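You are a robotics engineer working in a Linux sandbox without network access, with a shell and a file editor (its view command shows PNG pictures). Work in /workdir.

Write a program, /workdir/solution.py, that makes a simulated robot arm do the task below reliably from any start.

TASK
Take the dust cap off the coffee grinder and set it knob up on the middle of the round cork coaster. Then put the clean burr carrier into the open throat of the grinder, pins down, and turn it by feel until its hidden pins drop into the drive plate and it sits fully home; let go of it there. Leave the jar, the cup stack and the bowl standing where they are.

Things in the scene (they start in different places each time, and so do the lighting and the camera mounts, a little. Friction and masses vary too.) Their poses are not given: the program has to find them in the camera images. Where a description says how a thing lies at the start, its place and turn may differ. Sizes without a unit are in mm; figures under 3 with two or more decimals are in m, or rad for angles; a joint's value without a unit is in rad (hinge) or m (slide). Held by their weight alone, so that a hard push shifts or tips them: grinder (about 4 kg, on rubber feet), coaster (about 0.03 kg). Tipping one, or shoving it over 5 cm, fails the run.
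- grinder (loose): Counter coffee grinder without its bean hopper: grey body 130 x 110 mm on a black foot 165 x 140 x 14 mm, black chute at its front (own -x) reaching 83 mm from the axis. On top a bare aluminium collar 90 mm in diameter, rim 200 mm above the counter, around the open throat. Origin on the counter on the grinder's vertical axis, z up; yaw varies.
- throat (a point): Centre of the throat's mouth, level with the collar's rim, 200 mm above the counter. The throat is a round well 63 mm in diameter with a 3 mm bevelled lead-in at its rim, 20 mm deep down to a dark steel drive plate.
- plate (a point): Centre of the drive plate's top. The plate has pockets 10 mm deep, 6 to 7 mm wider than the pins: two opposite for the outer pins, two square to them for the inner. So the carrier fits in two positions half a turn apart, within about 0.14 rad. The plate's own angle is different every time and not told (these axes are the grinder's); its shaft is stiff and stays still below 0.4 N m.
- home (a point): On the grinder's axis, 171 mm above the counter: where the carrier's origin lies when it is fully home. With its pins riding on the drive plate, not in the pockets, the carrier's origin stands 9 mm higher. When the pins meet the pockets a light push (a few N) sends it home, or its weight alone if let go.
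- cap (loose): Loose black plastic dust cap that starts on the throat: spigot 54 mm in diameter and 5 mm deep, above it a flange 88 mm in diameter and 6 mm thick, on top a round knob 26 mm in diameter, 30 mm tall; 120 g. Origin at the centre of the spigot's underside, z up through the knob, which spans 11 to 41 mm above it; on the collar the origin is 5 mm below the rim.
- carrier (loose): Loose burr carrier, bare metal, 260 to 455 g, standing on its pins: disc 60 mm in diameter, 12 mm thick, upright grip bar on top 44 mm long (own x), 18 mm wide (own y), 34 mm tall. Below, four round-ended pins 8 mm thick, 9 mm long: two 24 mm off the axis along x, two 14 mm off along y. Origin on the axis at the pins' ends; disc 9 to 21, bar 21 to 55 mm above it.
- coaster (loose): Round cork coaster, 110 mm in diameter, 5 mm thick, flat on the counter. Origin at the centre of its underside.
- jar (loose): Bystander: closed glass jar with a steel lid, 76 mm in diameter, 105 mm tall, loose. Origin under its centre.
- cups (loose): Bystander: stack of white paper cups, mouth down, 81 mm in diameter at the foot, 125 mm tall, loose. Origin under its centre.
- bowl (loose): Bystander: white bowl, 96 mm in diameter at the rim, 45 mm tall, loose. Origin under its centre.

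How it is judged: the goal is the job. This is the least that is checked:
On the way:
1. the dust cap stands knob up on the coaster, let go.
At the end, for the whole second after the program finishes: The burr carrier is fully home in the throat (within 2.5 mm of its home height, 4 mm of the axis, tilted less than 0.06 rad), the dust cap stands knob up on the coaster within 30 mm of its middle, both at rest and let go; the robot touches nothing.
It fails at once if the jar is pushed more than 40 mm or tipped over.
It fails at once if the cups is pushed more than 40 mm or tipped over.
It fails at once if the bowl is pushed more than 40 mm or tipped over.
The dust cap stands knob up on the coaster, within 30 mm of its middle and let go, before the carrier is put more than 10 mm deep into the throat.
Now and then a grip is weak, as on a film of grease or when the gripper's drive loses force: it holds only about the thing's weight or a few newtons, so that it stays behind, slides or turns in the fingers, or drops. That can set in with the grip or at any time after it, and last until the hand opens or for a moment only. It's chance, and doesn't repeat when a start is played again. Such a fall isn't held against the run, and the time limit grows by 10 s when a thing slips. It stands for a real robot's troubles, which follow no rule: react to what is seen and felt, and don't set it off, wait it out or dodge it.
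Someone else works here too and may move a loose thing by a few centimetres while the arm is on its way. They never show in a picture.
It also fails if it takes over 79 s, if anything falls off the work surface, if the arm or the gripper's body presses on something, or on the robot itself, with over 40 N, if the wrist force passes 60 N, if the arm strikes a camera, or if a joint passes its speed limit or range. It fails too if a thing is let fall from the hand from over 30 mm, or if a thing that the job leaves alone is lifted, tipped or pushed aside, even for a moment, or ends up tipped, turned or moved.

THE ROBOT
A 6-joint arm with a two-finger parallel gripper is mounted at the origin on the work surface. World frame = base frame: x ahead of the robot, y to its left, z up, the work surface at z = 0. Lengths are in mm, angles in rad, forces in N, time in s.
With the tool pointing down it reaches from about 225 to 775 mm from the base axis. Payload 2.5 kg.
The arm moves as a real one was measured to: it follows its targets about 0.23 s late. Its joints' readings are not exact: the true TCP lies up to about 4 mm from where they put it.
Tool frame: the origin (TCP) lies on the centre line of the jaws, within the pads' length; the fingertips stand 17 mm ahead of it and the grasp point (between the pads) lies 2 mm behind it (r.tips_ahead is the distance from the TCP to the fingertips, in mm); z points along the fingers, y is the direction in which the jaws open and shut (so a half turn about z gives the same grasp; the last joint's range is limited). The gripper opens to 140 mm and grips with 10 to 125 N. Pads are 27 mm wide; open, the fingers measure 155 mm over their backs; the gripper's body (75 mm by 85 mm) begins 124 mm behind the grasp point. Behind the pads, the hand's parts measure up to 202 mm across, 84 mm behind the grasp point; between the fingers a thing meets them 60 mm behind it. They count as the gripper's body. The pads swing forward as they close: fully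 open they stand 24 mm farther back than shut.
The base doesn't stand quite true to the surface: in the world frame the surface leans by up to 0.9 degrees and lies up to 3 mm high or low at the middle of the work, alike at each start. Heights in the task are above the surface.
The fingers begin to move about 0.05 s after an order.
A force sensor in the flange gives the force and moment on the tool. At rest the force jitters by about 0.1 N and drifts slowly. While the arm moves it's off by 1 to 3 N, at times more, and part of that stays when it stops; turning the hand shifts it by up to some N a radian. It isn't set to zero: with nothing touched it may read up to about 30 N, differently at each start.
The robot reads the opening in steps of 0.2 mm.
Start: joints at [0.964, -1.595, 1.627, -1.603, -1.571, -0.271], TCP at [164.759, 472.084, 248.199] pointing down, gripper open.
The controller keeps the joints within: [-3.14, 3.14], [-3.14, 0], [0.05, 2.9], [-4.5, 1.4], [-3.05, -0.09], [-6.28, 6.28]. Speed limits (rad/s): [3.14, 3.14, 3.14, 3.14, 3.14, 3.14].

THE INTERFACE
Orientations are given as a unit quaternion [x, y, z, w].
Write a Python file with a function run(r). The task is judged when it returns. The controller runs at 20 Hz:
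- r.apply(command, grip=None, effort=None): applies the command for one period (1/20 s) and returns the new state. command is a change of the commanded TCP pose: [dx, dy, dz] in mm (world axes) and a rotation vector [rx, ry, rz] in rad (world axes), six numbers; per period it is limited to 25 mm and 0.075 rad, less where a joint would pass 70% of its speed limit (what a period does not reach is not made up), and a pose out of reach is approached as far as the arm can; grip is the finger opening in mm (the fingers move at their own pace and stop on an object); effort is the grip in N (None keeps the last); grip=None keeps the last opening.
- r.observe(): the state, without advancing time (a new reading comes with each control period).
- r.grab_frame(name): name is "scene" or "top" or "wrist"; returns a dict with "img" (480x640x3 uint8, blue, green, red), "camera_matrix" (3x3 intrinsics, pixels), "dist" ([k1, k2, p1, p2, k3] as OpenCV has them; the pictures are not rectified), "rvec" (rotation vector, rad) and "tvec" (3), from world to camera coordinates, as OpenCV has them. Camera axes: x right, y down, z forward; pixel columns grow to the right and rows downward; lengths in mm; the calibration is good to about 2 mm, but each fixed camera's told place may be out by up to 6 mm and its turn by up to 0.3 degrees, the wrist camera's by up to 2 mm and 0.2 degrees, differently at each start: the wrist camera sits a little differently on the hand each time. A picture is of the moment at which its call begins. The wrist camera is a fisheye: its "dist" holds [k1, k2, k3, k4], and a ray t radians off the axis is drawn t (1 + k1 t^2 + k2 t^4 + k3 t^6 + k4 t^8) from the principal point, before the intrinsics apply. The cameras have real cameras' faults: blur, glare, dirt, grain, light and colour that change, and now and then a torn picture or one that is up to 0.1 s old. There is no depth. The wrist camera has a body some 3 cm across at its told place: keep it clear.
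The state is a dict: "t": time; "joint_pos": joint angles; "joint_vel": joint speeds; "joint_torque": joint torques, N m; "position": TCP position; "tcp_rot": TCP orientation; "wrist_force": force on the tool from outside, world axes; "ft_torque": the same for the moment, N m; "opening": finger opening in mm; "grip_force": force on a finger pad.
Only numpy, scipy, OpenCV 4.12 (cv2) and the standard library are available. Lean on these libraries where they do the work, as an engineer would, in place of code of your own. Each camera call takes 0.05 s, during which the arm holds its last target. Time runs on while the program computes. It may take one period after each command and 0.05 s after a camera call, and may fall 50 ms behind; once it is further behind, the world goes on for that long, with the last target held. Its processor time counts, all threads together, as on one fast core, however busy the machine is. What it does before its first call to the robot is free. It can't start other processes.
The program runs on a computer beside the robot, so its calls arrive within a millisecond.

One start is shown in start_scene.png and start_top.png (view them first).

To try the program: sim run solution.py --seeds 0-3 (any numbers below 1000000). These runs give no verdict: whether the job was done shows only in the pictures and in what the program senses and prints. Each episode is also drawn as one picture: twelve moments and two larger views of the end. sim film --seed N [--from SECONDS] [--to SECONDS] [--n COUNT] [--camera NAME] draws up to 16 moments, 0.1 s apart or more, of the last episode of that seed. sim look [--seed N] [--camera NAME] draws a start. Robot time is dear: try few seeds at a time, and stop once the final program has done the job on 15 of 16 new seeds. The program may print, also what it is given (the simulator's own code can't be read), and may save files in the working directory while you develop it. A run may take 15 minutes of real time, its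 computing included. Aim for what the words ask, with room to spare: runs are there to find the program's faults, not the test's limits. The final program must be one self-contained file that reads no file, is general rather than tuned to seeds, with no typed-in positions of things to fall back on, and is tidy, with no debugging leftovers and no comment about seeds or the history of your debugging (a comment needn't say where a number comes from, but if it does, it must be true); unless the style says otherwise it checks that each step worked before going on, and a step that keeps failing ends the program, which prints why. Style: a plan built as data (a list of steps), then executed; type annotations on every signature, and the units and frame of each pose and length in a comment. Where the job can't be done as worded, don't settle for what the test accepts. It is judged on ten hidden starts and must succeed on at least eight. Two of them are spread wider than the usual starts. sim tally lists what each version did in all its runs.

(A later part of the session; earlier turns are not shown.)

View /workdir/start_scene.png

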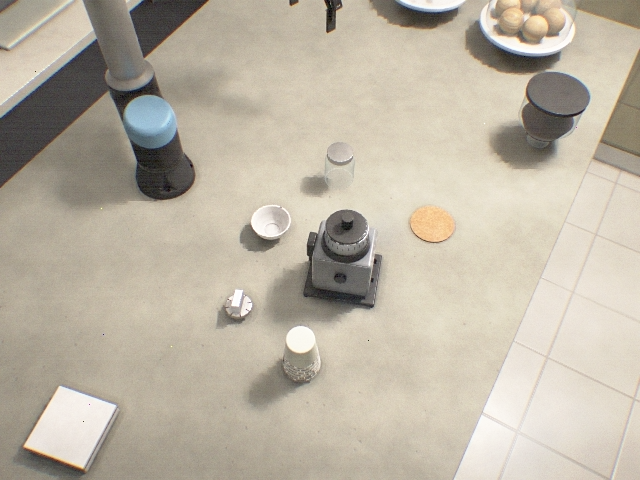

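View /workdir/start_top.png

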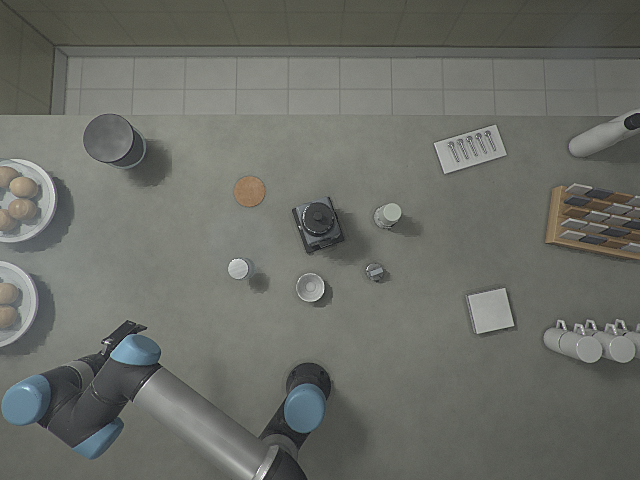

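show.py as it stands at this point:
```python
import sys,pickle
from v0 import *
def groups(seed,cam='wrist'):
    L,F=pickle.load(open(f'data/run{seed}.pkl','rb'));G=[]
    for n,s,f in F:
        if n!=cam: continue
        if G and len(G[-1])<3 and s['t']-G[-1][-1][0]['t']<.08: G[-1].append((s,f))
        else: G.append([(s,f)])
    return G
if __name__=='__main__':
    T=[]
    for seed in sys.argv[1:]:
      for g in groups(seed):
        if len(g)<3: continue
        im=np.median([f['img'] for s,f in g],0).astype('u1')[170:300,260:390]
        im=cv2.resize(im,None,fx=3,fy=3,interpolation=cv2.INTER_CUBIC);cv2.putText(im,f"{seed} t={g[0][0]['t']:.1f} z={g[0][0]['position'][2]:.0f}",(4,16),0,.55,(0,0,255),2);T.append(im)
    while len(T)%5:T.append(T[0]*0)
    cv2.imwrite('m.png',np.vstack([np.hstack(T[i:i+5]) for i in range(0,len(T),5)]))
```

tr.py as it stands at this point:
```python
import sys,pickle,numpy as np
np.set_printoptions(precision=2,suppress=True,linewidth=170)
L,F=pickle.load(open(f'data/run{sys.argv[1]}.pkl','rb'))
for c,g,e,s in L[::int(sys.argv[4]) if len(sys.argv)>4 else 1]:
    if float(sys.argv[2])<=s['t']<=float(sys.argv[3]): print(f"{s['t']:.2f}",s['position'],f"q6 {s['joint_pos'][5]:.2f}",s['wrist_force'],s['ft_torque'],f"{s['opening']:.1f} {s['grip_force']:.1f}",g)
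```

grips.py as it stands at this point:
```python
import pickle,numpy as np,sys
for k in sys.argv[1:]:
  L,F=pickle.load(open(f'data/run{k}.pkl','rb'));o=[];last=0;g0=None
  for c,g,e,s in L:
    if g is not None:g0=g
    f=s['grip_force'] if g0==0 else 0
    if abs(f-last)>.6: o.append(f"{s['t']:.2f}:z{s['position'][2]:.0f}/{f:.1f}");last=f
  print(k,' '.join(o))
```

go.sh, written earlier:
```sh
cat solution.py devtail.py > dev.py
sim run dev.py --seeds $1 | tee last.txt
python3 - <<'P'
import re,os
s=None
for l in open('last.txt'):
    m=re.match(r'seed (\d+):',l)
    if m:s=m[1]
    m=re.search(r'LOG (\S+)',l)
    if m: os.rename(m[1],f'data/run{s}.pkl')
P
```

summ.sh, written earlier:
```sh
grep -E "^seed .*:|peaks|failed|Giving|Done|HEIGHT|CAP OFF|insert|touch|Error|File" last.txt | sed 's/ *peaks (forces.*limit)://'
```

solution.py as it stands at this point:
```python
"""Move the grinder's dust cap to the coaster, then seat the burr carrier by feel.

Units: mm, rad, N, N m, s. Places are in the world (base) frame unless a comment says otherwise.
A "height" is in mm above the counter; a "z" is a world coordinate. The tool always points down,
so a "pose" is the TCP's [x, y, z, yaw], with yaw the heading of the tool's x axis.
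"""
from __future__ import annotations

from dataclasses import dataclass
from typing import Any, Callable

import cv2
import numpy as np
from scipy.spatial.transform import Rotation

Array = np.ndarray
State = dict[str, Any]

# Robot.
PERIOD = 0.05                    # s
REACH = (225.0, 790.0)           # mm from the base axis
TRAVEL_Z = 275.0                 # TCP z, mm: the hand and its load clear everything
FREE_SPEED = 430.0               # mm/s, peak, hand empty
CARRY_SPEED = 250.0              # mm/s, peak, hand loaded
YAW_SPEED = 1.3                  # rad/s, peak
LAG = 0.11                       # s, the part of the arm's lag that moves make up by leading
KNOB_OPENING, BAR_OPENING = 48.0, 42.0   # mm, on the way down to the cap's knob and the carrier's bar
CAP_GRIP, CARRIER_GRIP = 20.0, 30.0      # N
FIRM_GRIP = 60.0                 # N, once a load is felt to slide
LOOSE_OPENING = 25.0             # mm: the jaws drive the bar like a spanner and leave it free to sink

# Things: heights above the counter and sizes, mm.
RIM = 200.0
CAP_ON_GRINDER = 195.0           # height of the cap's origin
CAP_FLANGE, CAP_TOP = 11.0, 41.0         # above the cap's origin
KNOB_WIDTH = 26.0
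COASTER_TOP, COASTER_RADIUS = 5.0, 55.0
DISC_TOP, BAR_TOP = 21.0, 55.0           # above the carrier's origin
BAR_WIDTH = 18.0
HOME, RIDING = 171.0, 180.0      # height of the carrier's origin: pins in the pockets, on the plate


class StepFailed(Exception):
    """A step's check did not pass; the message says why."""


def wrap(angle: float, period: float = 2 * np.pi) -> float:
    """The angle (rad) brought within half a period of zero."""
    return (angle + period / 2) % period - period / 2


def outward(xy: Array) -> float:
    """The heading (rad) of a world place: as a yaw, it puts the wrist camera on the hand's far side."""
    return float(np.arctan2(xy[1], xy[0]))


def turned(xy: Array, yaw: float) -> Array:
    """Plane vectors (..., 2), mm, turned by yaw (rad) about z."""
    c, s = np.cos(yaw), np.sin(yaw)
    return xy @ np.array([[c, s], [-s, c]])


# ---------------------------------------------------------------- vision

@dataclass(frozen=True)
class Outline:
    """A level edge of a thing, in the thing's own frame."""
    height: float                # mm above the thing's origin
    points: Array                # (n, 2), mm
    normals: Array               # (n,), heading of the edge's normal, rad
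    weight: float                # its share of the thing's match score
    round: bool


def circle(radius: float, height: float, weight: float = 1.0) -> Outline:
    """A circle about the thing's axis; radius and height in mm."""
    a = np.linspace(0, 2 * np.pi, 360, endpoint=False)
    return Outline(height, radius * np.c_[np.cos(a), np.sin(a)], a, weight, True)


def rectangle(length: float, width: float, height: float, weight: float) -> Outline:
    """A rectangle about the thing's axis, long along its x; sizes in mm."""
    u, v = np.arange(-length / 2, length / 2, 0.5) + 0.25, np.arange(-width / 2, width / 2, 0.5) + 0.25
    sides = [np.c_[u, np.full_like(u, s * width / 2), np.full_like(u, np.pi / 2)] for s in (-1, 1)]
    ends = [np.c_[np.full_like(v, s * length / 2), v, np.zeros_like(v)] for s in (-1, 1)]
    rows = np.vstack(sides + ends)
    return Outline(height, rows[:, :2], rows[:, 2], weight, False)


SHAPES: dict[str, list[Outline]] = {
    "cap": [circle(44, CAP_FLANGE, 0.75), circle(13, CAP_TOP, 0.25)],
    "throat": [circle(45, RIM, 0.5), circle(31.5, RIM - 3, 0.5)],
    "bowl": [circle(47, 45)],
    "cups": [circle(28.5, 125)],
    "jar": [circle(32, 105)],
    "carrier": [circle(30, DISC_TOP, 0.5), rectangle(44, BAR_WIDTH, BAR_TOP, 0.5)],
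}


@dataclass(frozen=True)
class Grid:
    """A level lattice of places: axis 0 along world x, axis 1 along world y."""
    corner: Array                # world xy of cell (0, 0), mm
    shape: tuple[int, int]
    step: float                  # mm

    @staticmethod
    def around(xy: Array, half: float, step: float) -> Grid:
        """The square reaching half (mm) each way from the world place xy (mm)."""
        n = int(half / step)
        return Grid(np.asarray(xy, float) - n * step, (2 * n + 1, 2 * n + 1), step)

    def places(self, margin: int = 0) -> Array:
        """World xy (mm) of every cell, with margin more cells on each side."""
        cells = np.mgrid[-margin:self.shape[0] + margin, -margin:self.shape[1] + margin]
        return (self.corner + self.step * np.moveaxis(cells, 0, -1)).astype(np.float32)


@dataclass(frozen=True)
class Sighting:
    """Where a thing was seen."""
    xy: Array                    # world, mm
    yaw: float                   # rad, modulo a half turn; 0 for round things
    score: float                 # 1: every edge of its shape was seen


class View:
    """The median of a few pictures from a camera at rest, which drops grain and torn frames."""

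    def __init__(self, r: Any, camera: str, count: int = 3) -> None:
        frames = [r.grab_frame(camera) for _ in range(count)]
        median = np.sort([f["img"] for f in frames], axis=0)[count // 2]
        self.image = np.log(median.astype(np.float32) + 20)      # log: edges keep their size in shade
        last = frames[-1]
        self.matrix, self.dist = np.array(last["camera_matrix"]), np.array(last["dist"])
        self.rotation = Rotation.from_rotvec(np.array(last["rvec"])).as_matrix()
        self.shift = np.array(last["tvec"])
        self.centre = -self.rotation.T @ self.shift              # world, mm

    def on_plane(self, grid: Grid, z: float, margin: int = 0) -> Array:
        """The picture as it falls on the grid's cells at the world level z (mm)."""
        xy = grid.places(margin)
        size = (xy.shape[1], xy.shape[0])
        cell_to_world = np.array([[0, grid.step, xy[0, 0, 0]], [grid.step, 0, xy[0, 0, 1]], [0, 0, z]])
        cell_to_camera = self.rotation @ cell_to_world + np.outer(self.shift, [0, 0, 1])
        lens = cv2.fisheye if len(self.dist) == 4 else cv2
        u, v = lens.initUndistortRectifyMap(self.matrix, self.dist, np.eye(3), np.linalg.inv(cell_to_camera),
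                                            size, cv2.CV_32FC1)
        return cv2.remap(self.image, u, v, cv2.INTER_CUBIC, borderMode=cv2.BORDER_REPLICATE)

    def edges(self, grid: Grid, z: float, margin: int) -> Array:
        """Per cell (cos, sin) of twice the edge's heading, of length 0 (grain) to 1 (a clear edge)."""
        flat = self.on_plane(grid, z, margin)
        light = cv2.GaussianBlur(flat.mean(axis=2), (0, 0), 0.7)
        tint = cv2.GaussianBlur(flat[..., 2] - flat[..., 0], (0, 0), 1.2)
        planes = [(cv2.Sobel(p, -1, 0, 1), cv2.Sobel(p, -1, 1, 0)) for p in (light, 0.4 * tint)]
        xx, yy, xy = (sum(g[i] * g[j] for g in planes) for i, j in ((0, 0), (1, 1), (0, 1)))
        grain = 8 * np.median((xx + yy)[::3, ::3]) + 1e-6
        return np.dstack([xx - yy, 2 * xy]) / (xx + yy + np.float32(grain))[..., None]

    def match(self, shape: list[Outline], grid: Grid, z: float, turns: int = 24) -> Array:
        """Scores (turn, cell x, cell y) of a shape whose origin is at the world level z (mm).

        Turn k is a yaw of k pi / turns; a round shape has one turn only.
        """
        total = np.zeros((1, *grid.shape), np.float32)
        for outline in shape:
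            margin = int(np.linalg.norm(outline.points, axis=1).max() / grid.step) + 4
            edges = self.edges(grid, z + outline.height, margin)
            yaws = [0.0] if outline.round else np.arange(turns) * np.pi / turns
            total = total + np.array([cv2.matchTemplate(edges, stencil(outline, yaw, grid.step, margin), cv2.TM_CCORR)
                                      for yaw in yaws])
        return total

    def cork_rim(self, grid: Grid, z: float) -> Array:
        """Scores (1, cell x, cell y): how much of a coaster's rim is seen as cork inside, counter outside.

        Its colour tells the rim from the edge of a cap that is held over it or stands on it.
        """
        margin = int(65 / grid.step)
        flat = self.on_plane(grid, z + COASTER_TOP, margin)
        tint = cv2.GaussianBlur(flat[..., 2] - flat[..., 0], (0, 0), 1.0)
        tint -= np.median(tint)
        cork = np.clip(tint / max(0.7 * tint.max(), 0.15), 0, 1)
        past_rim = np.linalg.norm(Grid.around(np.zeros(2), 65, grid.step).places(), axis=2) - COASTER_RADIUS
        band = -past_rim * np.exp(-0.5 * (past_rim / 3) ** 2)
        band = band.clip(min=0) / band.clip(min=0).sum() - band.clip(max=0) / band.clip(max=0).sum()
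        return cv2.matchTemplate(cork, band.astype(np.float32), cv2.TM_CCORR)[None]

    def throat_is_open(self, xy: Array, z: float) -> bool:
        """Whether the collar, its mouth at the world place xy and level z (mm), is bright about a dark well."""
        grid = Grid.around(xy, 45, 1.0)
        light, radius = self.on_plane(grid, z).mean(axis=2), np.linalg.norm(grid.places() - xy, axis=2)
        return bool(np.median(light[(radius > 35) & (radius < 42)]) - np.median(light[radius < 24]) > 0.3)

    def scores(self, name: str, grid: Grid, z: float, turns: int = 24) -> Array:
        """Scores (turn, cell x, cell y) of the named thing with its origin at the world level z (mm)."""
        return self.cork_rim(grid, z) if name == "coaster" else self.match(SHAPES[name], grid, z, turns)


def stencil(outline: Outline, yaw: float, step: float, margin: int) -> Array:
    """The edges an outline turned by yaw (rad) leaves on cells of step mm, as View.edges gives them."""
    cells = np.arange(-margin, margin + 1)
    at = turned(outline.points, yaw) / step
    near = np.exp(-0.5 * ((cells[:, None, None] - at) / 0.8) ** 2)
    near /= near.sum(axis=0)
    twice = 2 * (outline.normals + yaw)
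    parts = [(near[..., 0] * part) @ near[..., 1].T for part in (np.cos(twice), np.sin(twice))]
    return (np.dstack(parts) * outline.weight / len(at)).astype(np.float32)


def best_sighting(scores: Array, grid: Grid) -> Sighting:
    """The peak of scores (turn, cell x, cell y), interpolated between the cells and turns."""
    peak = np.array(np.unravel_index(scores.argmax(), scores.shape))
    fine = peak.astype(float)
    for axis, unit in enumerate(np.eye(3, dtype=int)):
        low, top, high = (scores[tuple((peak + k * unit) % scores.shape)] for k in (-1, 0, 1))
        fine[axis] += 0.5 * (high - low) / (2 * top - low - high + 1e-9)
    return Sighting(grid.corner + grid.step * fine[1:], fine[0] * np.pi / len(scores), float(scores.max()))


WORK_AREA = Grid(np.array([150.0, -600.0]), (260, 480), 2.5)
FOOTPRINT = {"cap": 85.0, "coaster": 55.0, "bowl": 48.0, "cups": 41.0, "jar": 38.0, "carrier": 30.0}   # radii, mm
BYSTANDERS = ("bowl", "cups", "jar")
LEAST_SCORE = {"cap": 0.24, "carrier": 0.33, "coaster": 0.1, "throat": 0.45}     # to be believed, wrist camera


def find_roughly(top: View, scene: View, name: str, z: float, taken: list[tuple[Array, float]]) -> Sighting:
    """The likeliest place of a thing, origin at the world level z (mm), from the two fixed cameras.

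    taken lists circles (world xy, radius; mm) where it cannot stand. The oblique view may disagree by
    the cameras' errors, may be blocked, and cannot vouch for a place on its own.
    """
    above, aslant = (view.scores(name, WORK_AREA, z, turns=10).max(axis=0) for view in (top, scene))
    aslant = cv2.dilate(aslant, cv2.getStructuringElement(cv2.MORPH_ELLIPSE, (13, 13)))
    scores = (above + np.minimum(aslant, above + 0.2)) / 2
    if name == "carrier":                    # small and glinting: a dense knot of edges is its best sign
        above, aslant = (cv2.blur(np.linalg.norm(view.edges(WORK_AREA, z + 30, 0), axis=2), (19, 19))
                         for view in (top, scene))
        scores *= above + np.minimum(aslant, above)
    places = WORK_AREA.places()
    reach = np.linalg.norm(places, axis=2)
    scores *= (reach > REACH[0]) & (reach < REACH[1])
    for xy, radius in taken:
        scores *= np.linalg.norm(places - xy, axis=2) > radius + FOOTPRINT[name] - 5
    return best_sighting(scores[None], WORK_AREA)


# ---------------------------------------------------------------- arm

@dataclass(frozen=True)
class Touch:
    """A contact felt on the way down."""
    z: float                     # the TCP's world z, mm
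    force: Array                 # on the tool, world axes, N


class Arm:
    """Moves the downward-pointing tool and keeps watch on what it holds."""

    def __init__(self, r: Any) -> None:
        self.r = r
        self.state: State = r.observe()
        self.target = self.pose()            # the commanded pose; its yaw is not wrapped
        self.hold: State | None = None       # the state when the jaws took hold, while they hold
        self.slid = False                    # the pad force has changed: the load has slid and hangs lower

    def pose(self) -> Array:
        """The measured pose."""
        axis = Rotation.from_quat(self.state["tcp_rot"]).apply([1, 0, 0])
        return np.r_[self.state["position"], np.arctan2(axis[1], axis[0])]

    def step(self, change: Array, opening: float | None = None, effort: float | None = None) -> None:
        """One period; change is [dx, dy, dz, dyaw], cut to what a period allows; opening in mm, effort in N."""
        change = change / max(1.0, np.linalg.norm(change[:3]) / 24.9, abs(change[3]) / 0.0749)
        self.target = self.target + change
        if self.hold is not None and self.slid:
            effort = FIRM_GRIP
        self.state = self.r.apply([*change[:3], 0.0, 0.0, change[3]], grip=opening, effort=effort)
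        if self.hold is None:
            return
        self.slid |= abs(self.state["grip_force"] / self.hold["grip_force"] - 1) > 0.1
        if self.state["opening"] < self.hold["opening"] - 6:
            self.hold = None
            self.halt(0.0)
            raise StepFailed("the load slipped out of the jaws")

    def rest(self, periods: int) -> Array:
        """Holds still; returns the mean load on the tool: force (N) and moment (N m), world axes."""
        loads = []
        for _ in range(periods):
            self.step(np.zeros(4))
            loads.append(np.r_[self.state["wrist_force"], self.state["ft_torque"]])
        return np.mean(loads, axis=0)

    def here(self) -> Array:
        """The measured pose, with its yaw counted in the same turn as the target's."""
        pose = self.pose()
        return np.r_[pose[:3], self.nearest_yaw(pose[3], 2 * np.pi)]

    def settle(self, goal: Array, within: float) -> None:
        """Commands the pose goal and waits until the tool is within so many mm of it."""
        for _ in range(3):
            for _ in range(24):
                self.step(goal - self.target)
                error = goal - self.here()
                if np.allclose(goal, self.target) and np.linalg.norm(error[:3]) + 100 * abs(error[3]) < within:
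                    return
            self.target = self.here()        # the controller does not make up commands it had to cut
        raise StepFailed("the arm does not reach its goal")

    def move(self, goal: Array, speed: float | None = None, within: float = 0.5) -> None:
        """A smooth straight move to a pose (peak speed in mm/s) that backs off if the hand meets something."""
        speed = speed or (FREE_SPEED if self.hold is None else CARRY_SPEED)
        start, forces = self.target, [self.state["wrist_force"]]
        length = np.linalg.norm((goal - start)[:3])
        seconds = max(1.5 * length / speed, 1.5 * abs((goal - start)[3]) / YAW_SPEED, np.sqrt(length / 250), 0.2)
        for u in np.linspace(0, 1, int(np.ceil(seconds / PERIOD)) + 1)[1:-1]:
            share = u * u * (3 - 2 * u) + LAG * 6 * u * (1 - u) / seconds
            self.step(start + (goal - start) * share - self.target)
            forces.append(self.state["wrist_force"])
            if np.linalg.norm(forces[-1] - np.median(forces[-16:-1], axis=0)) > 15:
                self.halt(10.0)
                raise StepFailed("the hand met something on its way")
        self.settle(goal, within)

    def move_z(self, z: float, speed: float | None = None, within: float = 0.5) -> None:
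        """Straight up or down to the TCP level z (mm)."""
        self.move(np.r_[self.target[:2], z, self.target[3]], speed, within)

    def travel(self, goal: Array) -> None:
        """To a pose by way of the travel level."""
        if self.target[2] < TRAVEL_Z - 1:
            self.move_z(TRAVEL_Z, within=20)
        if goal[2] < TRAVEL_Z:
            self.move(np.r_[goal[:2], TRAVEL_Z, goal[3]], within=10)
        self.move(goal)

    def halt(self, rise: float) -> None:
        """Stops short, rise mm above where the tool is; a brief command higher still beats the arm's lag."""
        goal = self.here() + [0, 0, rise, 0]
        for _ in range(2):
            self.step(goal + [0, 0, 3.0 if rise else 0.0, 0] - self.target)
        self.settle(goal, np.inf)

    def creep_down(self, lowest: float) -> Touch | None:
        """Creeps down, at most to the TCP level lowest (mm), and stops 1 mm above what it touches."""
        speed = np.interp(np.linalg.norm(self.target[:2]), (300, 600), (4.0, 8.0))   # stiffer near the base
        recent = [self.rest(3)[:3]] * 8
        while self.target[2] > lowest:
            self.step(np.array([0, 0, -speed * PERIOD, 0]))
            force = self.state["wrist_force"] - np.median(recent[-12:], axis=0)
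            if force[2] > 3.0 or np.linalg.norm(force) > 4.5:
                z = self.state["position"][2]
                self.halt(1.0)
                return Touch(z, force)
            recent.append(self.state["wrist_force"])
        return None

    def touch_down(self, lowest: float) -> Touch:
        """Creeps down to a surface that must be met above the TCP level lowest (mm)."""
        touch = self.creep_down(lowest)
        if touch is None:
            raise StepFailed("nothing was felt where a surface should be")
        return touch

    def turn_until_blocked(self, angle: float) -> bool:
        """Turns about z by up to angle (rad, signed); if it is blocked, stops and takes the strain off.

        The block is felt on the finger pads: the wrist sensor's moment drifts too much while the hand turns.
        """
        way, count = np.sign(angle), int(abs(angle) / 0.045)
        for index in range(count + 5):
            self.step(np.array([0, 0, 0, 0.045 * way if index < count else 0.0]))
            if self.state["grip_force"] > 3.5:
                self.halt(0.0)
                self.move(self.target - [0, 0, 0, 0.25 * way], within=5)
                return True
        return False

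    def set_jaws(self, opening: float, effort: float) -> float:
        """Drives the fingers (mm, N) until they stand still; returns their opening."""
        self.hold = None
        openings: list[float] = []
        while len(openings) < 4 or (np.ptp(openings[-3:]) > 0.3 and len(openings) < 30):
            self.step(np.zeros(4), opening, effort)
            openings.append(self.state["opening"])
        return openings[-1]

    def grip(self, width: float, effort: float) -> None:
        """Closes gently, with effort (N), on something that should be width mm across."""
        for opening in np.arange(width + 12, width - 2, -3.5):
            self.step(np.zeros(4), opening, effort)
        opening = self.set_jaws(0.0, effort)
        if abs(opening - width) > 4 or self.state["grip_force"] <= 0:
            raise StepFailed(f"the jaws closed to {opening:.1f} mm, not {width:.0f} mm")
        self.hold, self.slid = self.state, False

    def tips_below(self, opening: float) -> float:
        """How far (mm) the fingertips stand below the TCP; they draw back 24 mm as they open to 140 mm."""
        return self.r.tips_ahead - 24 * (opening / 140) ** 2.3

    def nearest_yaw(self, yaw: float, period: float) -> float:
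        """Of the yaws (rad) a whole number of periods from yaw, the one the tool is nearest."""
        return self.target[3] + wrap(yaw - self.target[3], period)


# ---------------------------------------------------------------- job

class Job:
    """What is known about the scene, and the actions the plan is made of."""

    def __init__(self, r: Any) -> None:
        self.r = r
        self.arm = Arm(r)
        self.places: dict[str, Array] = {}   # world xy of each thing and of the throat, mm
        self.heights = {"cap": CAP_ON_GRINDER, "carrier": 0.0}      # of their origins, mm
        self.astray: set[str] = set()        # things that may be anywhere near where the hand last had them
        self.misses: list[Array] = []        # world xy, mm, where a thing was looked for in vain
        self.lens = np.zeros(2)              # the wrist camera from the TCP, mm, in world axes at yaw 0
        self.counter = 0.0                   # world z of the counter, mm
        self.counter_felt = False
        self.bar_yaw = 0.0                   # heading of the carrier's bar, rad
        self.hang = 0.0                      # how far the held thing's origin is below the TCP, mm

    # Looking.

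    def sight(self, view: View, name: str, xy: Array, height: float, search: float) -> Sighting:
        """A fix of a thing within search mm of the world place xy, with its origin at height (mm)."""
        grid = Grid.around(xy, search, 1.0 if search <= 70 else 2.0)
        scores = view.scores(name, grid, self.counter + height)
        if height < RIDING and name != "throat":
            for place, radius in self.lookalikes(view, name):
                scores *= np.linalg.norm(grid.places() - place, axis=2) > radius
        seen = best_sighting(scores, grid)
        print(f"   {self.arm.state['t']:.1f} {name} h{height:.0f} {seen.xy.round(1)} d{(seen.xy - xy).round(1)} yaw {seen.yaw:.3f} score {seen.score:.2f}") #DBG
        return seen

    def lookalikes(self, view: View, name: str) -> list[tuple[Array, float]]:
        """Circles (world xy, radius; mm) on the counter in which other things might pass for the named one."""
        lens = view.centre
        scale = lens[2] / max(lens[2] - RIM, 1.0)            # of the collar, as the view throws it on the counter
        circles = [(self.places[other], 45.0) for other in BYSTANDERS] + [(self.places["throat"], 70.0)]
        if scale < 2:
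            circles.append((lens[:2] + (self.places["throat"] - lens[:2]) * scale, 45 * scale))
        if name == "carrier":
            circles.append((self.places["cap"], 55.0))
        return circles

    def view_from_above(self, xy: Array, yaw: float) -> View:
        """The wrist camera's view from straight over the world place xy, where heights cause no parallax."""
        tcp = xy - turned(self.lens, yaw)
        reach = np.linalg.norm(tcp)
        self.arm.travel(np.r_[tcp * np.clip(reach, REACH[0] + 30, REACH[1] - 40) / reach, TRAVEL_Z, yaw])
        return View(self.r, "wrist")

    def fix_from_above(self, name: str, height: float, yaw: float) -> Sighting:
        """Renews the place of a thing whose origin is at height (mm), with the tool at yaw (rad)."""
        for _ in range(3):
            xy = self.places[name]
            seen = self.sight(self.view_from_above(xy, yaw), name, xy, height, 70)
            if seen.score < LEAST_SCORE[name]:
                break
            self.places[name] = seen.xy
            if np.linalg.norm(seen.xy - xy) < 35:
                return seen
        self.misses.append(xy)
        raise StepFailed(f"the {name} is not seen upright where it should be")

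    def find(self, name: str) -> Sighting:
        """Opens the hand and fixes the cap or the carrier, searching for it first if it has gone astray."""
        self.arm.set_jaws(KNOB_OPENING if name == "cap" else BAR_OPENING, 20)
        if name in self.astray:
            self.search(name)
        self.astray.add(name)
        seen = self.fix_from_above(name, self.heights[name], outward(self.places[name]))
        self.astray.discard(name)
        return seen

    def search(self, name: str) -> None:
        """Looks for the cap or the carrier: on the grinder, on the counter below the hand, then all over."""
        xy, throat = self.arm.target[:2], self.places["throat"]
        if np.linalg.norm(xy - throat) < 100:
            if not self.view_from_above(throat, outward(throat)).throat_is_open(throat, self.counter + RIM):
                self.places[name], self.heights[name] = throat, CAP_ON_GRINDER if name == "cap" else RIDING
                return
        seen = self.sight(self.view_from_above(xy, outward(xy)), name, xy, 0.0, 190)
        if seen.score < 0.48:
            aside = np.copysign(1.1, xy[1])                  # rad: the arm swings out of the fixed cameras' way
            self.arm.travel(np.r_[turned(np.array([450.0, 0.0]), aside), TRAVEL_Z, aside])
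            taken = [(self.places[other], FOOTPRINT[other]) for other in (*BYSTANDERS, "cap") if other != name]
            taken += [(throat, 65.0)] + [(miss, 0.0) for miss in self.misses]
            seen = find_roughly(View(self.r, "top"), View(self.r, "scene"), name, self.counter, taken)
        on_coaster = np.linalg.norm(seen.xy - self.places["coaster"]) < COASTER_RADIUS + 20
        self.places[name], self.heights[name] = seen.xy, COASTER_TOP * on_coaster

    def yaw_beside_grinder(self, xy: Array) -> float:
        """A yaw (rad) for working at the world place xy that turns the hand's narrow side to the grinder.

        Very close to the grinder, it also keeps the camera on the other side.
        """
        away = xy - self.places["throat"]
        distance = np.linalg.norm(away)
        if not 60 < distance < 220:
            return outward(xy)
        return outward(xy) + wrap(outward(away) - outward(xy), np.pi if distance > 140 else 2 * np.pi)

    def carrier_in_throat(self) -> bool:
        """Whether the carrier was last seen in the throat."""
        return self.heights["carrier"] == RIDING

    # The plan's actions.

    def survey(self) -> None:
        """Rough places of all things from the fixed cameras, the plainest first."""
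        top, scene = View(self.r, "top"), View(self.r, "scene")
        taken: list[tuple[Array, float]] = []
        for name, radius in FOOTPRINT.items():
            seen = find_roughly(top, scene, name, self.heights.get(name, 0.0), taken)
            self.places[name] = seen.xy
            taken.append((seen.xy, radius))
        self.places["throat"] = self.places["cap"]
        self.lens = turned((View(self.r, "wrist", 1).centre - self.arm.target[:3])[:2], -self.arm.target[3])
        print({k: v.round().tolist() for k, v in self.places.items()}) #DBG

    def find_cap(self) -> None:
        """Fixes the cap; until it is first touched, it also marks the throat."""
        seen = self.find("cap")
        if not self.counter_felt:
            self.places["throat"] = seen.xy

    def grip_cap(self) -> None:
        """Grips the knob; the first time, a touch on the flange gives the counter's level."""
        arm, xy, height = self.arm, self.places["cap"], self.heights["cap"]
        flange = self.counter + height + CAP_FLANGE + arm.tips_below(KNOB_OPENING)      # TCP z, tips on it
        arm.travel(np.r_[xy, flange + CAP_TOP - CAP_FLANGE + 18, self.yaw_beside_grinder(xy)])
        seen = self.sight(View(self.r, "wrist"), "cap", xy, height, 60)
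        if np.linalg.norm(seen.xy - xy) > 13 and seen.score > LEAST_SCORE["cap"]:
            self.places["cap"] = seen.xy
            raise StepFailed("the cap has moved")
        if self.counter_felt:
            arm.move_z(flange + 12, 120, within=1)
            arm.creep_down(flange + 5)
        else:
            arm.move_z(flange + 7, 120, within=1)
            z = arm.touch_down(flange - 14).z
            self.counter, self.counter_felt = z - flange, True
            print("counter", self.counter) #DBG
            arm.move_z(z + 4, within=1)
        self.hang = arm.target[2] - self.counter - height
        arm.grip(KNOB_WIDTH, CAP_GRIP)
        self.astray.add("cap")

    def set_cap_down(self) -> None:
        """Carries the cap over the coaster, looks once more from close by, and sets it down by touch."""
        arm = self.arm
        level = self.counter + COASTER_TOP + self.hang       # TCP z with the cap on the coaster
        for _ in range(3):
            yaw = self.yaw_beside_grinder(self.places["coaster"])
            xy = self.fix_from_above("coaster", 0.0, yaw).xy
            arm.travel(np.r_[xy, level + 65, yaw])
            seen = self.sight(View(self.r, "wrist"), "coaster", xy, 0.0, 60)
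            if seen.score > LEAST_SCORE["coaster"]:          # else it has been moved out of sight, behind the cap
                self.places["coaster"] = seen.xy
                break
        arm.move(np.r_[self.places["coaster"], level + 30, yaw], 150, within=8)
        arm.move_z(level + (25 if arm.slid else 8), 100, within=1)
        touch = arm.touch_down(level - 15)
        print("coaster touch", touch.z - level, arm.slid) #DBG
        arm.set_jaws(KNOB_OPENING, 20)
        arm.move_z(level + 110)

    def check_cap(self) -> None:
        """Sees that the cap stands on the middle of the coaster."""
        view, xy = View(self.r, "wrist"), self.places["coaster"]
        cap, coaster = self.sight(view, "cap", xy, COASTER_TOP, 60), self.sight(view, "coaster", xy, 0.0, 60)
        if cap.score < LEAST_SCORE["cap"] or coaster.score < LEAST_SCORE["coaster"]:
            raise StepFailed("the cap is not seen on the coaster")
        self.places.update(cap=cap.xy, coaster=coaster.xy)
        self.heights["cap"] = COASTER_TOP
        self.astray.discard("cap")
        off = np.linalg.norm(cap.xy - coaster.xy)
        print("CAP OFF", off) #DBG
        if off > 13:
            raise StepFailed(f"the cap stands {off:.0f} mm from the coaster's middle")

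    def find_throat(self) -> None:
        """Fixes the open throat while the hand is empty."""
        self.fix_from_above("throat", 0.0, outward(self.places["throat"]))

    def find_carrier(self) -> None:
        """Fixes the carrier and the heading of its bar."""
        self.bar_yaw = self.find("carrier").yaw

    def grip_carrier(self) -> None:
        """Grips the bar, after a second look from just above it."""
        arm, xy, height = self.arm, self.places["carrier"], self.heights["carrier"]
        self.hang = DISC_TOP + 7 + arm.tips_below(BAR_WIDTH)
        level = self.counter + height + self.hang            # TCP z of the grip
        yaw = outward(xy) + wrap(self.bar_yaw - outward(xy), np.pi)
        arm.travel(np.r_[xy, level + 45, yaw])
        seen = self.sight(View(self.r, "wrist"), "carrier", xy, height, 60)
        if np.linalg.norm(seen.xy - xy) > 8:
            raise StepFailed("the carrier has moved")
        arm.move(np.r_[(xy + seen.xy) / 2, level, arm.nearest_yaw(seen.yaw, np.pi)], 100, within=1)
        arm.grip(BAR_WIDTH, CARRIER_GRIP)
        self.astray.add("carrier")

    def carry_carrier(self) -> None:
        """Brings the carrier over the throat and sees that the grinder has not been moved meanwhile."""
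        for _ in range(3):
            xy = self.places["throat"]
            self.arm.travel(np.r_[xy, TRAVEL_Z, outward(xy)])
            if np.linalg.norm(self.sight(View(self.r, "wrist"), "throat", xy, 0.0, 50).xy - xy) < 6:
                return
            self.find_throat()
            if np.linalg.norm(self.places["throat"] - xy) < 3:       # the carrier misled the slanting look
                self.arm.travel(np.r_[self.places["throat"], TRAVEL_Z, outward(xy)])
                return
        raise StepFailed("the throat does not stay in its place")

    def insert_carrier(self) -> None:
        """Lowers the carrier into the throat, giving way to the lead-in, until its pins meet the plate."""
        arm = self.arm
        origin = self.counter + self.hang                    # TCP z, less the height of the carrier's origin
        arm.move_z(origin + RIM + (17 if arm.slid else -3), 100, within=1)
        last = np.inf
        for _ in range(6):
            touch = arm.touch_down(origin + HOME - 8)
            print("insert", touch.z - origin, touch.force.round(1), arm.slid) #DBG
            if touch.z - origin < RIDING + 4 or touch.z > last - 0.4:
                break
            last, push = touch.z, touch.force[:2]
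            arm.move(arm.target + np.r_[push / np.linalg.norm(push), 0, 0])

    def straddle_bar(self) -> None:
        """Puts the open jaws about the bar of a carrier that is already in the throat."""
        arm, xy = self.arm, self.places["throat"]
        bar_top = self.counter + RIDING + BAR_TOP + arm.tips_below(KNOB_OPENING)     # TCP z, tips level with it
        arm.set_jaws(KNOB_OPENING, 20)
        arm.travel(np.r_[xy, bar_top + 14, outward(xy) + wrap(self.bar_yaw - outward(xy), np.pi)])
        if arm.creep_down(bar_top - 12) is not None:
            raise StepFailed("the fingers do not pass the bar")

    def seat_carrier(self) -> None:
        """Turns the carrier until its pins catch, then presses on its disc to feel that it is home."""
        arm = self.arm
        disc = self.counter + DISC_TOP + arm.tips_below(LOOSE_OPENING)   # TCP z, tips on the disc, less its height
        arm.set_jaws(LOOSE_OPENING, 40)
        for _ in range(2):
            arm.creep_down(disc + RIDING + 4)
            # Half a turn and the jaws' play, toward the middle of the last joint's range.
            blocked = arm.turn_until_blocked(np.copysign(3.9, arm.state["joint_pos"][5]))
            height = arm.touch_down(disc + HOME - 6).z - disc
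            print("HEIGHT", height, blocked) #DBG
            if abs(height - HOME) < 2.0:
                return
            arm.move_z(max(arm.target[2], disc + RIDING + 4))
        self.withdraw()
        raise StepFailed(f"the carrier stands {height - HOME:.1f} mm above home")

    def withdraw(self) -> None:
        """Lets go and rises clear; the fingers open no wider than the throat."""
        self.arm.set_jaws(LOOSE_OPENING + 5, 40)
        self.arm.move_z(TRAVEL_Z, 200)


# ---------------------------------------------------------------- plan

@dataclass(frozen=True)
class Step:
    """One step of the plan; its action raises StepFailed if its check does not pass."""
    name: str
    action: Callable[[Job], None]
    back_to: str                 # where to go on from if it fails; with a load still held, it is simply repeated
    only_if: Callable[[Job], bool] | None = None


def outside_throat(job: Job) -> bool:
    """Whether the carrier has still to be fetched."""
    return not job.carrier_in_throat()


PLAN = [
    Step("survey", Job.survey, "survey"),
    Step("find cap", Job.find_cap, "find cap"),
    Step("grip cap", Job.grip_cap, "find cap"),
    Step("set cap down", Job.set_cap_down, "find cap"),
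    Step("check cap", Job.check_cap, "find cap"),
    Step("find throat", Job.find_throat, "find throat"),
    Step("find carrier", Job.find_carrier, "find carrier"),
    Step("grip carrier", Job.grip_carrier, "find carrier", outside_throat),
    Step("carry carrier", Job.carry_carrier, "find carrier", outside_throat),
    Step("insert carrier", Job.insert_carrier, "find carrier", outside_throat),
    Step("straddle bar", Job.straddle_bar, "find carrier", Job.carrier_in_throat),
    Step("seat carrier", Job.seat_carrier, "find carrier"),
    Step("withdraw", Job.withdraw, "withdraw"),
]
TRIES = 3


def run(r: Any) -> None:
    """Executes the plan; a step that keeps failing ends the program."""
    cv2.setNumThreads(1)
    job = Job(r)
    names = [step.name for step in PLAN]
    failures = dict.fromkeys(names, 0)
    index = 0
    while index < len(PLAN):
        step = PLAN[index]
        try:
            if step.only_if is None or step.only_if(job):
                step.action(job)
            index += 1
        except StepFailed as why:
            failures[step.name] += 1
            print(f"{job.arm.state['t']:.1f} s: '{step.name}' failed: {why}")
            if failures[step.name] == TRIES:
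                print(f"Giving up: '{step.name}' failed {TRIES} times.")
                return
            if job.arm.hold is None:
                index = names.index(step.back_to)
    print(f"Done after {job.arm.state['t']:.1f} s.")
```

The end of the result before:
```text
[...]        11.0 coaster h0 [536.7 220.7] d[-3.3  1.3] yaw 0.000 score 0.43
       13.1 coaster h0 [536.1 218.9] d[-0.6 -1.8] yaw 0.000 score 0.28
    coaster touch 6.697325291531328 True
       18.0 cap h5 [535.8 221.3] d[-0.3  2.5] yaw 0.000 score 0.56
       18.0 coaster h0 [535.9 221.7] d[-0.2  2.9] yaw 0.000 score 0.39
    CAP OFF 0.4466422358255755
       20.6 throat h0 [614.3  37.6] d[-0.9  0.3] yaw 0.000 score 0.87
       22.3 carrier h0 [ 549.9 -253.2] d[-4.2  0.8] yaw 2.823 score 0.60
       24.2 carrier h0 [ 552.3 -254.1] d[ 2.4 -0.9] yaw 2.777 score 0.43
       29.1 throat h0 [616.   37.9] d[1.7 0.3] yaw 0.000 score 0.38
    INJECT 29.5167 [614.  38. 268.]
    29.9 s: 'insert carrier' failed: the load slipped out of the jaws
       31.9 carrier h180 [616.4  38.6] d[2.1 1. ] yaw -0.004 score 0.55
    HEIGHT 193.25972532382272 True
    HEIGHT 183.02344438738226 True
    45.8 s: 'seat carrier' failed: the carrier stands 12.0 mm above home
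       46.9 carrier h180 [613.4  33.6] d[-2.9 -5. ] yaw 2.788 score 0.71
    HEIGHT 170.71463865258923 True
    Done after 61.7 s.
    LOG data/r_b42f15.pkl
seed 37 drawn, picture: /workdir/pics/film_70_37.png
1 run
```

```bash
cd /workdir; python3 - <<'E'
from show import *
T=[]
for seed in (31,32):
    w=min([g for g in groups(seed) if len(g)==3],key=lambda g:abs(g[0][0]['t']-12))
    T.append(np.hstack([w[0][1]['img'],groups(seed,'top')[1][0][1]['img'],groups(seed,'scene')[1][0][1]['img']]))
cv2.imwrite('m.png',np.vstack(T))
L,F=pickle.load(open('data/run37.pkl','rb'));f=np.array([l[3]['wrist_force'] for l in L]);d=np.linalg.norm(f[8:]-f[:-8],axis=1);t=L[d.argmax()+8][3]['t'];print(t)
open('t.txt','w').write(f'{t-1} {t+.8}')
E
python3 tr.py 37 $(cat t.txt); python3 grips.py 37 38
```

View /workdir/m.png

```text
29.8167
28.82 [612.73  29.99 274.63] q6 -0.22 [ -2.32  11.13 -10.67] [ 0.49  0.01 -0.06] 16.6 31.3 None
28.87 [613.39  33.33 274.63] q6 -0.22 [ -1.62  10.76 -11.11] [ 0.49 -0.   -0.05] 16.6 31.3 None
28.92 [613.8   35.45 274.61] q6 -0.22 [ -1.56  10.81 -11.17] [ 0.5  -0.   -0.06] 16.6 31.3 None
28.97 [614.01  36.54 274.62] q6 -0.22 [ -2.11  10.74 -11.05] [ 0.42  0.02 -0.04] 16.6 31.3 None
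29.02 [614.08  37.07 274.59] q6 -0.22 [ -1.83  10.09 -10.86] [ 0.37  0.02 -0.04] 16.6 31.3 None
29.07 [614.09  37.34 274.59] q6 -0.22 [ -1.81  10.51 -10.55] [ 0.36  0.02 -0.04] 16.6 31.3 None
29.12 [614.15  37.49 274.61] q6 -0.22 [ -1.7   10.4  -10.78] [ 0.35  0.02 -0.04] 16.6 31.3 None
29.32 [614.16  37.63 274.62] q6 -0.22 [ -1.75  10.07 -10.43] [ 0.34  0.03 -0.04] 16.6 31.3 None
29.37 [614.21  37.64 274.41] q6 -0.22 [ -1.76   9.68 -10.06] [ 0.34  0.03 -0.05] 16.6 31.3 None
29.42 [614.23  37.64 273.27] q6 -0.22 [ -1.8   10.16 -10.79] [ 0.34  0.04 -0.04] 16.6 31.3 None
29.47 [614.3   37.64 271.19] q6 -0.22 [-2.36 10.73 -9.99] [ 0.34  0.03 -0.05] 16.6 31.3 None
29.52 [614.33  37.65 268.02] q6 -0.22 [ -1.37  10.76 -10.44] [ 0.36  0.03 -0.04] 16.6 31.3 None
29.57 [614.33  37.61 264.09] q6 -0.22 [ -0.86  10.97 -10.93] [ 0.36  0.03 -0.03] 16.6 31.3 19.087
29.62 [614.42  37.62 259.78] q6 -0.22 [-1.29 10.58 -7.77] [ 0.34  0.02 -0.05] 19.0 0.0 None
29.67 [614.48  37.58 255.29] q6 -0.22 [-1.72 10.05 -7.39] [ 0.34  0.02 -0.04] 19.2 0.0 None
29.72 [614.48  37.51 250.96] q6 -0.22 [-1.99  9.78 -7.49] [ 0.24  0.03 -0.05] 19.2 0.0 0.0
29.77 [614.51  37.29 247.02] q6 -0.22 [-8.16 -0.77 21.49] [-3.05  3.01 -0.15] 9.2 15.0 None
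29.82 [614.83  35.57 246.04] q6 -0.22 [-18.49  -3.18  42.86] [-4.68  5.43 -0.36] 1.2 37.3 None
29.87 [614.97  35.34 246.  ] q6 -0.22 [-18.49  -1.26  42.22] [-4.17  5.42 -0.38] 1.2 38.9 None
29.92 [614.85  35.31 246.35] q6 -0.22 [-14.69  -0.7   28.65] [-3.91  4.21 -0.33] 1.2 32.9 None
29.97 [614.76  35.41 246.73] q6 -0.22 [-11.6   -0.42  19.28] [-3.72  3.29 -0.32] 1.2 28.6 42.0
30.02 [614.74  36.46 246.89] q6 -0.22 [-6.33 15.39 13.7 ] [ 1.44  1.38 -0.07] 11.1 9.9 42.0
30.07 [614.98  37.46 247.18] q6 -0.22 [-1.41 11.09 -7.12] [ 0.38  0.01 -0.03] 23.4 0.0 42.0
30.12 [614.53  37.35 246.35] q6 -0.22 [-1.61 10.59 -8.6 ] [ 0.35  0.03 -0.03] 35.9 0.0 42.0
30.17 [614.49  37.32 246.34] q6 -0.22 [-1.53 10.52 -7.68] [ 0.34  0.02 -0.04] 41.7 0.0 42.0
30.22 [614.53  37.28 246.52] q6 -0.22 [-1.5  10.71 -7.6 ] [ 0.35  0.01 -0.03] 42.1 0.0 42.0
30.27 [614.53  37.27 246.65] q6 -0.22 [-1.21 10.73 -7.67] [ 0.35  0.01 -0.03] 42.1 0.0 42.0
30.32 [614.55  37.31 246.77] q6 -0.22 [-1.4  10.33 -7.74] [ 0.35  0.02 -0.03] 42.1 0.0 42.0
30.37 [614.55  37.29 246.87] q6 -0.22 [-1.48 10.82 -7.87] [ 0.34  0.02 -0.03] 42.1 0.0 None
30.42 [614.46  37.32 247.32] q6 -0.22 [-1.47 10.56 -8.72] [ 0.34  0.02 -0.03] 42.1 0.0 None
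30.47 [614.39  37.31 249.26] q6 -0.22 [-1.75 10.2  -9.6 ] [ 0.35  0.02 -0.04] 42.1 0.0 None
30.52 [614.43  37.31 252.99] q6 -0.22 [-1.84 10.02 -8.75] [ 0.36  0.02 -0.04] 42.1 0.0 None
30.57 [614.55  37.32 257.91] q6 -0.22 [-1.66  9.89 -8.34] [ 0.35  0.03 -0.03] 42.1 0.0 None
30.62 [614.69  37.26 263.33] q6 -0.22 [-1.7  10.63 -7.85] [ 0.36  0.02 -0.04] 42.1 0.0 None
37 8.46:z222/20.7 9.51:z275/8.9 9.56:z275/63.7 9.61:z275/63.0 16.66:z39/63.9 16.81:z39/63.2 16.86:z40/0.0 25.57:z42/31.8 29.57:z264/0.0 29.77:z247/15.0 29.82:z246/37.3 29.87:z246/38.9 29.92:z246/32.9 29.97:z247/0.0
38 8.41:z222/20.6 8.66:z225/4.4 8.71:z229/3.0 8.76:z234/2.4 8.81:z241/1.7 8.86:z248/1.0 8.91:z256/0.0 14.21:z224/20.6 18.81:z99/0.0 25.96:z34/20.5 32.96:z34/0.0 41.67:z42/31.7 48.58:z226/0.0
```

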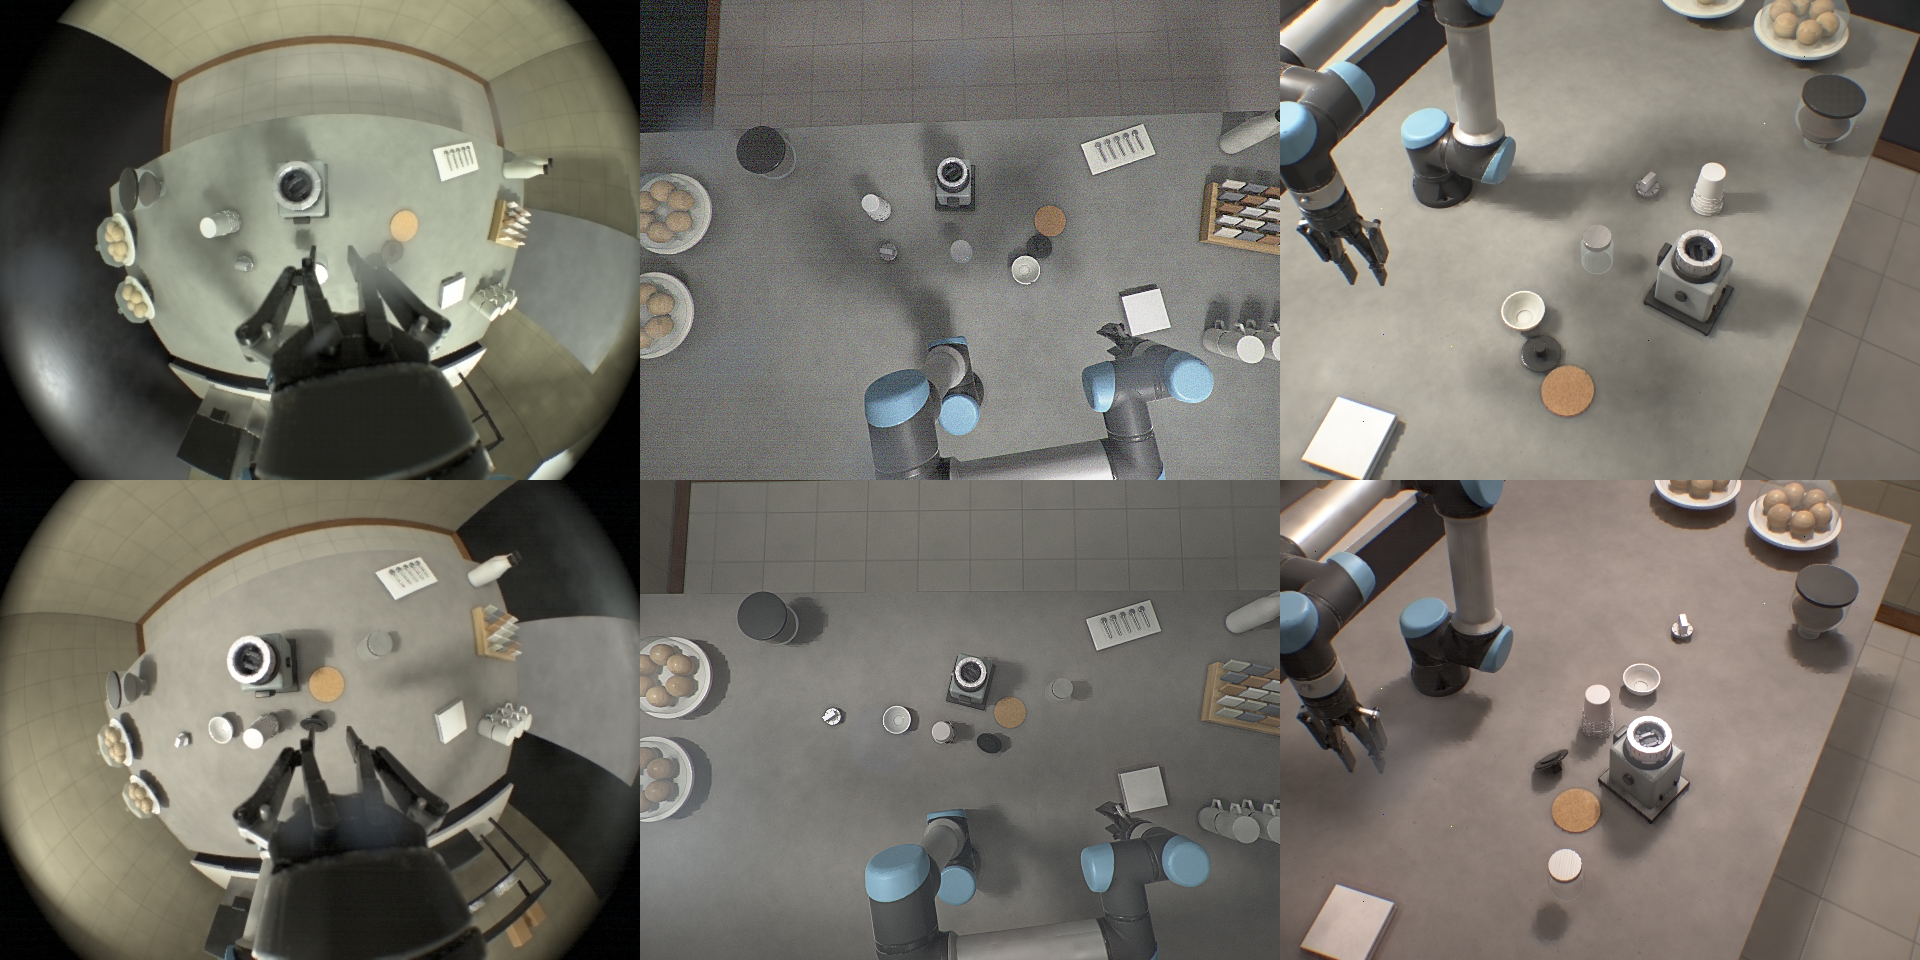

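```bash
cd /workdir; python3 - <<'E'
s=open('solution.py').read()
def rep(a,b):
    global s
    assert s.count(a)==1,(s.count(a),a);s=s.replace(a,b)
rep('{"cap": 85.0, "coaster"','{"cap": 44.0, "coaster"')
rep('BYSTANDERS = ','GRINDER_RADIUS = 85.0            # mm, to the corners of its body\nBYSTANDERS = ')
rep('taken.append((seen.xy, radius))','taken.append((seen.xy, GRINDER_RADIUS if name == "cap" else radius))')
rep('''            taken = [(self.places[other], FOOTPRINT[other]) for other in (*BYSTANDERS, "cap") if other != name]
            taken += [(throat, 65.0)] + [(miss, 0.0) for miss in self.misses]
''','''            taken = [(self.places[other], 30.0) for other in FOOTPRINT if other not in (name, "coaster")]
            taken += [(throat, 55.0)] + [(miss, 0.0) for miss in self.misses]
''')
rep('''        if name == "carrier":
            circles.append((self.places["cap"], 55.0))
''','''        if name != "coaster":
            circles.append((self.places["cap" if name == "carrier" else "carrier"], 55.0))
''')
rep('''        if self.state["opening"] < self.hold["opening"] - 6:
            self.hold = None
            self.halt(0.0)
''','''        if self.state["opening"] < self.hold["opening"] - 6 or self.state["grip_force"] < 0.5:
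            self.hold = None
            self.halt(5.0)
''')
rep('''        start, forces = self.target, [self.state["wrist_force"]]
''','''        start, forces, slid = self.target, [self.state["wrist_force"]], self.slid
''')
rep('''                raise StepFailed("the hand met something on its way")
''','''                raise StepFailed("the hand met something on its way")
            if self.slid and not slid and goal[2] < start[2] - 1:
                self.halt(5.0)
                raise StepFailed("the load slid on the way down")
''')
rep('''            if seen.score < LEAST_SCORE[name]:
                break
            self.places[name] = seen.xy
            if np.linalg.norm(seen.xy - xy) < 35:
''','''            if seen.score < max(LEAST_SCORE[name], 0.65 * self.first_scores.get(name, 0.0)):
                break
            self.places[name] = seen.xy
            if np.linalg.norm(seen.xy - xy) < 35:
                self.first_scores.setdefault(name, seen.score)
''')
rep('''        self.misses: list''','''        self.first_scores: dict[str, float] = {}     # how well each thing shows from above in this light
        self.misses: list''')
rep("TRIES = 3","TRIES = 4")
open('solution.py','w').write(s)
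E
: > all.txt; bash go.sh 31 "(1,1.1)" >> all.txt;  bash go.sh 37 "(2,4.0)" >> all.txt; bash go.sh 100-107 >> all.txt; cp all.txt last.txt; bash summ.sh | grep -v picture; python3 grips.py $(seq 100 107)
```

```text
seed 31: ran (52.83 s, 0.78 s of it while the program computed)
 {'wrist_N': 8.88, 'joint_speed': 0.38}; upsets: ['coaster was moved 18 mm at 15.2 s']
    10.0 s: 'set cap down' failed: the load slipped out of the jaws
    coaster touch -0.5089808392595216 False
    CAP OFF 7.362540804714882
    insert 183.35234409189445 [0.1 1.7 3.1] False
    HEIGHT 170.85546928404605 True
    Done after 51.5 s.
seed 37: ran (61.08 s, 0.98 s of it while the program computed)
 {'wrist_N': 33.88, 'joint_speed': 0.52}
    coaster touch 1.2152749238168354 False
    CAP OFF 0.4359186606714456
    28.4 s: 'insert carrier' failed: the load slipped out of the jaws
    HEIGHT 193.88566956083466 True
    HEIGHT 185.52008100241432 True
    43.9 s: 'seat carrier' failed: the carrier stands 14.5 mm above home
    HEIGHT 170.6766482150116 True
    Done after 59.8 s.
seed 100: ran (39.84 s, 0.79 s of it while the program computed)
 {'wrist_N': 9.02, 'joint_speed': 0.44}
    coaster touch 0.13929982493989712 False
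    CAP OFF 2.075537662638462
    insert 169.73097577422092 [-1.9 -0.2  6.6] False
    HEIGHT 170.69876539712868 True
    Done after 38.5 s.
seed 101: ran (49.33 s, 1.08 s of it while the program computed)
 {'wrist_N': 8.75, 'joint_speed': 0.53}
    coaster touch 1.2593626041162338 False
    CAP OFF 1.9855403681451183
    25.9 s: 'carry carrier' failed: the load slipped out of the jaws
    insert 187.08747925386757 [ 2.1 -0.3  3.2] False
    insert 182.05801160706827 [-1.   0.2  4.7] False
    HEIGHT 170.6660842694602 True
    Done after 48.0 s.
seed 102: ran (45.93 s, 0.83 s of it while the program computed)
 {'wrist_N': 15.37, 'joint_speed': 0.44}; upsets: ['coaster was moved 26 mm at 12.8 s']
    coaster touch -1.3061782785238805 False
    CAP OFF 1.1804865161347733
    insert 187.4886559319759 [0.6 0.5 3.5] False
    insert 186.62635991213645 [ 2.  -0.3  3.3] False
    insert 185.3477755041531 [1.6 0.  3. ] False
    insert 180.46730388327603 [-0.9 -0.1  4.4] False
    HEIGHT 170.74163148494733 True
    Done after 44.6 s.
seed 103: ran (41.71 s, 0.86 s of it while the program computed)
 {'wrist_N': 8.97, 'joint_speed': 0.38}; upsets: ['coaster was moved 18 mm at 12.0 s']
    coaster touch -1.70640995938491 False
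    CAP OFF 4.536973434930999
    insert 183.44410523808463 [ 2.6 -0.5  3.2] False
    HEIGHT 170.68780501125764 True
    Done after 40.4 s.
seed 104: ran (40.6 s, 0.85 s of it while the program computed)
 {'wrist_N': 10.44, 'joint_speed': 0.54}
    coaster touch 1.1936927274341684 False
    CAP OFF 3.6197843992263015
    insert 181.70781050128605 [-0.8 -0.1  4.6] False
    HEIGHT 170.67661668119226 True
    Done after 39.3 s.
seed 105: ran (39.85 s, 0.75 s of it while the program computed)
 {'wrist_N': 8.43, 'joint_speed': 0.38}; upsets: ['coaster was moved 29 mm at 12.4 s']
    coaster touch 1.7707674292150912 False
    CAP OFF 2.8223377904251437
    insert 178.0186940655956 [-0.8  0.1  3.5] False
    HEIGHT 170.76572120295086 True
    Done after 38.5 s.
seed 106: ran (41.41 s, 0.81 s of it while the program computed)
 {'wrist_N': 7.65, 'joint_speed': 0.55}
    coaster touch 1.335210170859554 False
    CAP OFF 3.4540912986963543
    insert 188.0673382860311 [-1.3  0.   3.2] True
    insert 187.88802047297693 [-0.9 -0.1  5.5] True
    HEIGHT 170.81303669005732 True
    Done after 40.1 s.
seed 107: ran (41.98 s, 0.82 s of it while the program computed)
 {'wrist_N': 12.03, 'joint_speed': 0.48}
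    coaster touch -1.3908115030698163 False
    CAP OFF 3.9386800787460916
    insert 180.10166781342306 [-0.6  0.   4.9] False
    HEIGHT 170.77642466044443 True
    Done after 40.7 s.
100 8.78:z222/20.6 16.68:z32/21.4 16.73:z32/20.7 16.83:z33/0.0 25.84:z42/31.6 34.19:z211/32.2 34.29:z212/30.9 34.34:z212/0.0
101 8.69:z222/20.6 15.94:z34/0.0 25.21:z42/31.8 25.46:z43/13.0 25.51:z45/10.9 25.56:z49/10.0 25.61:z54/8.9 25.66:z61/7.6 25.71:z68/0.0 33.78:z42/32.0 40.18:z229/31.4 41.63:z224/32.2 41.73:z224/31.4 41.78:z225/0.0
102 8.25:z223/20.7 20.85:z31/21.8 20.90:z31/20.9 21.00:z33/0.0 29.68:z43/0.6 29.73:z43/31.7 38.78:z224/0.0
103 8.83:z222/20.7 15.83:z31/0.0 25.51:z42/31.9 33.76:z226/0.0
104 8.53:z222/20.6 15.58:z33/21.4 15.63:z33/20.7 15.73:z35/0.0 24.20:z42/31.9 30.95:z225/0.0
105 8.53:z222/20.6 15.62:z35/0.0 24.25:z42/31.8 33.00:z221/0.0
106 8.63:z222/20.7 15.83:z34/0.0 24.11:z42/31.7 24.36:z43/31.0 27.16:z275/37.1 27.21:z274/66.5 32.51:z230/67.1 33.51:z231/0.0
107 8.44:z223/20.7 16.44:z31/21.5 16.49:z31/20.9 16.59:z32/0.0 25.62:z42/31.9 32.27:z223/0.0
```

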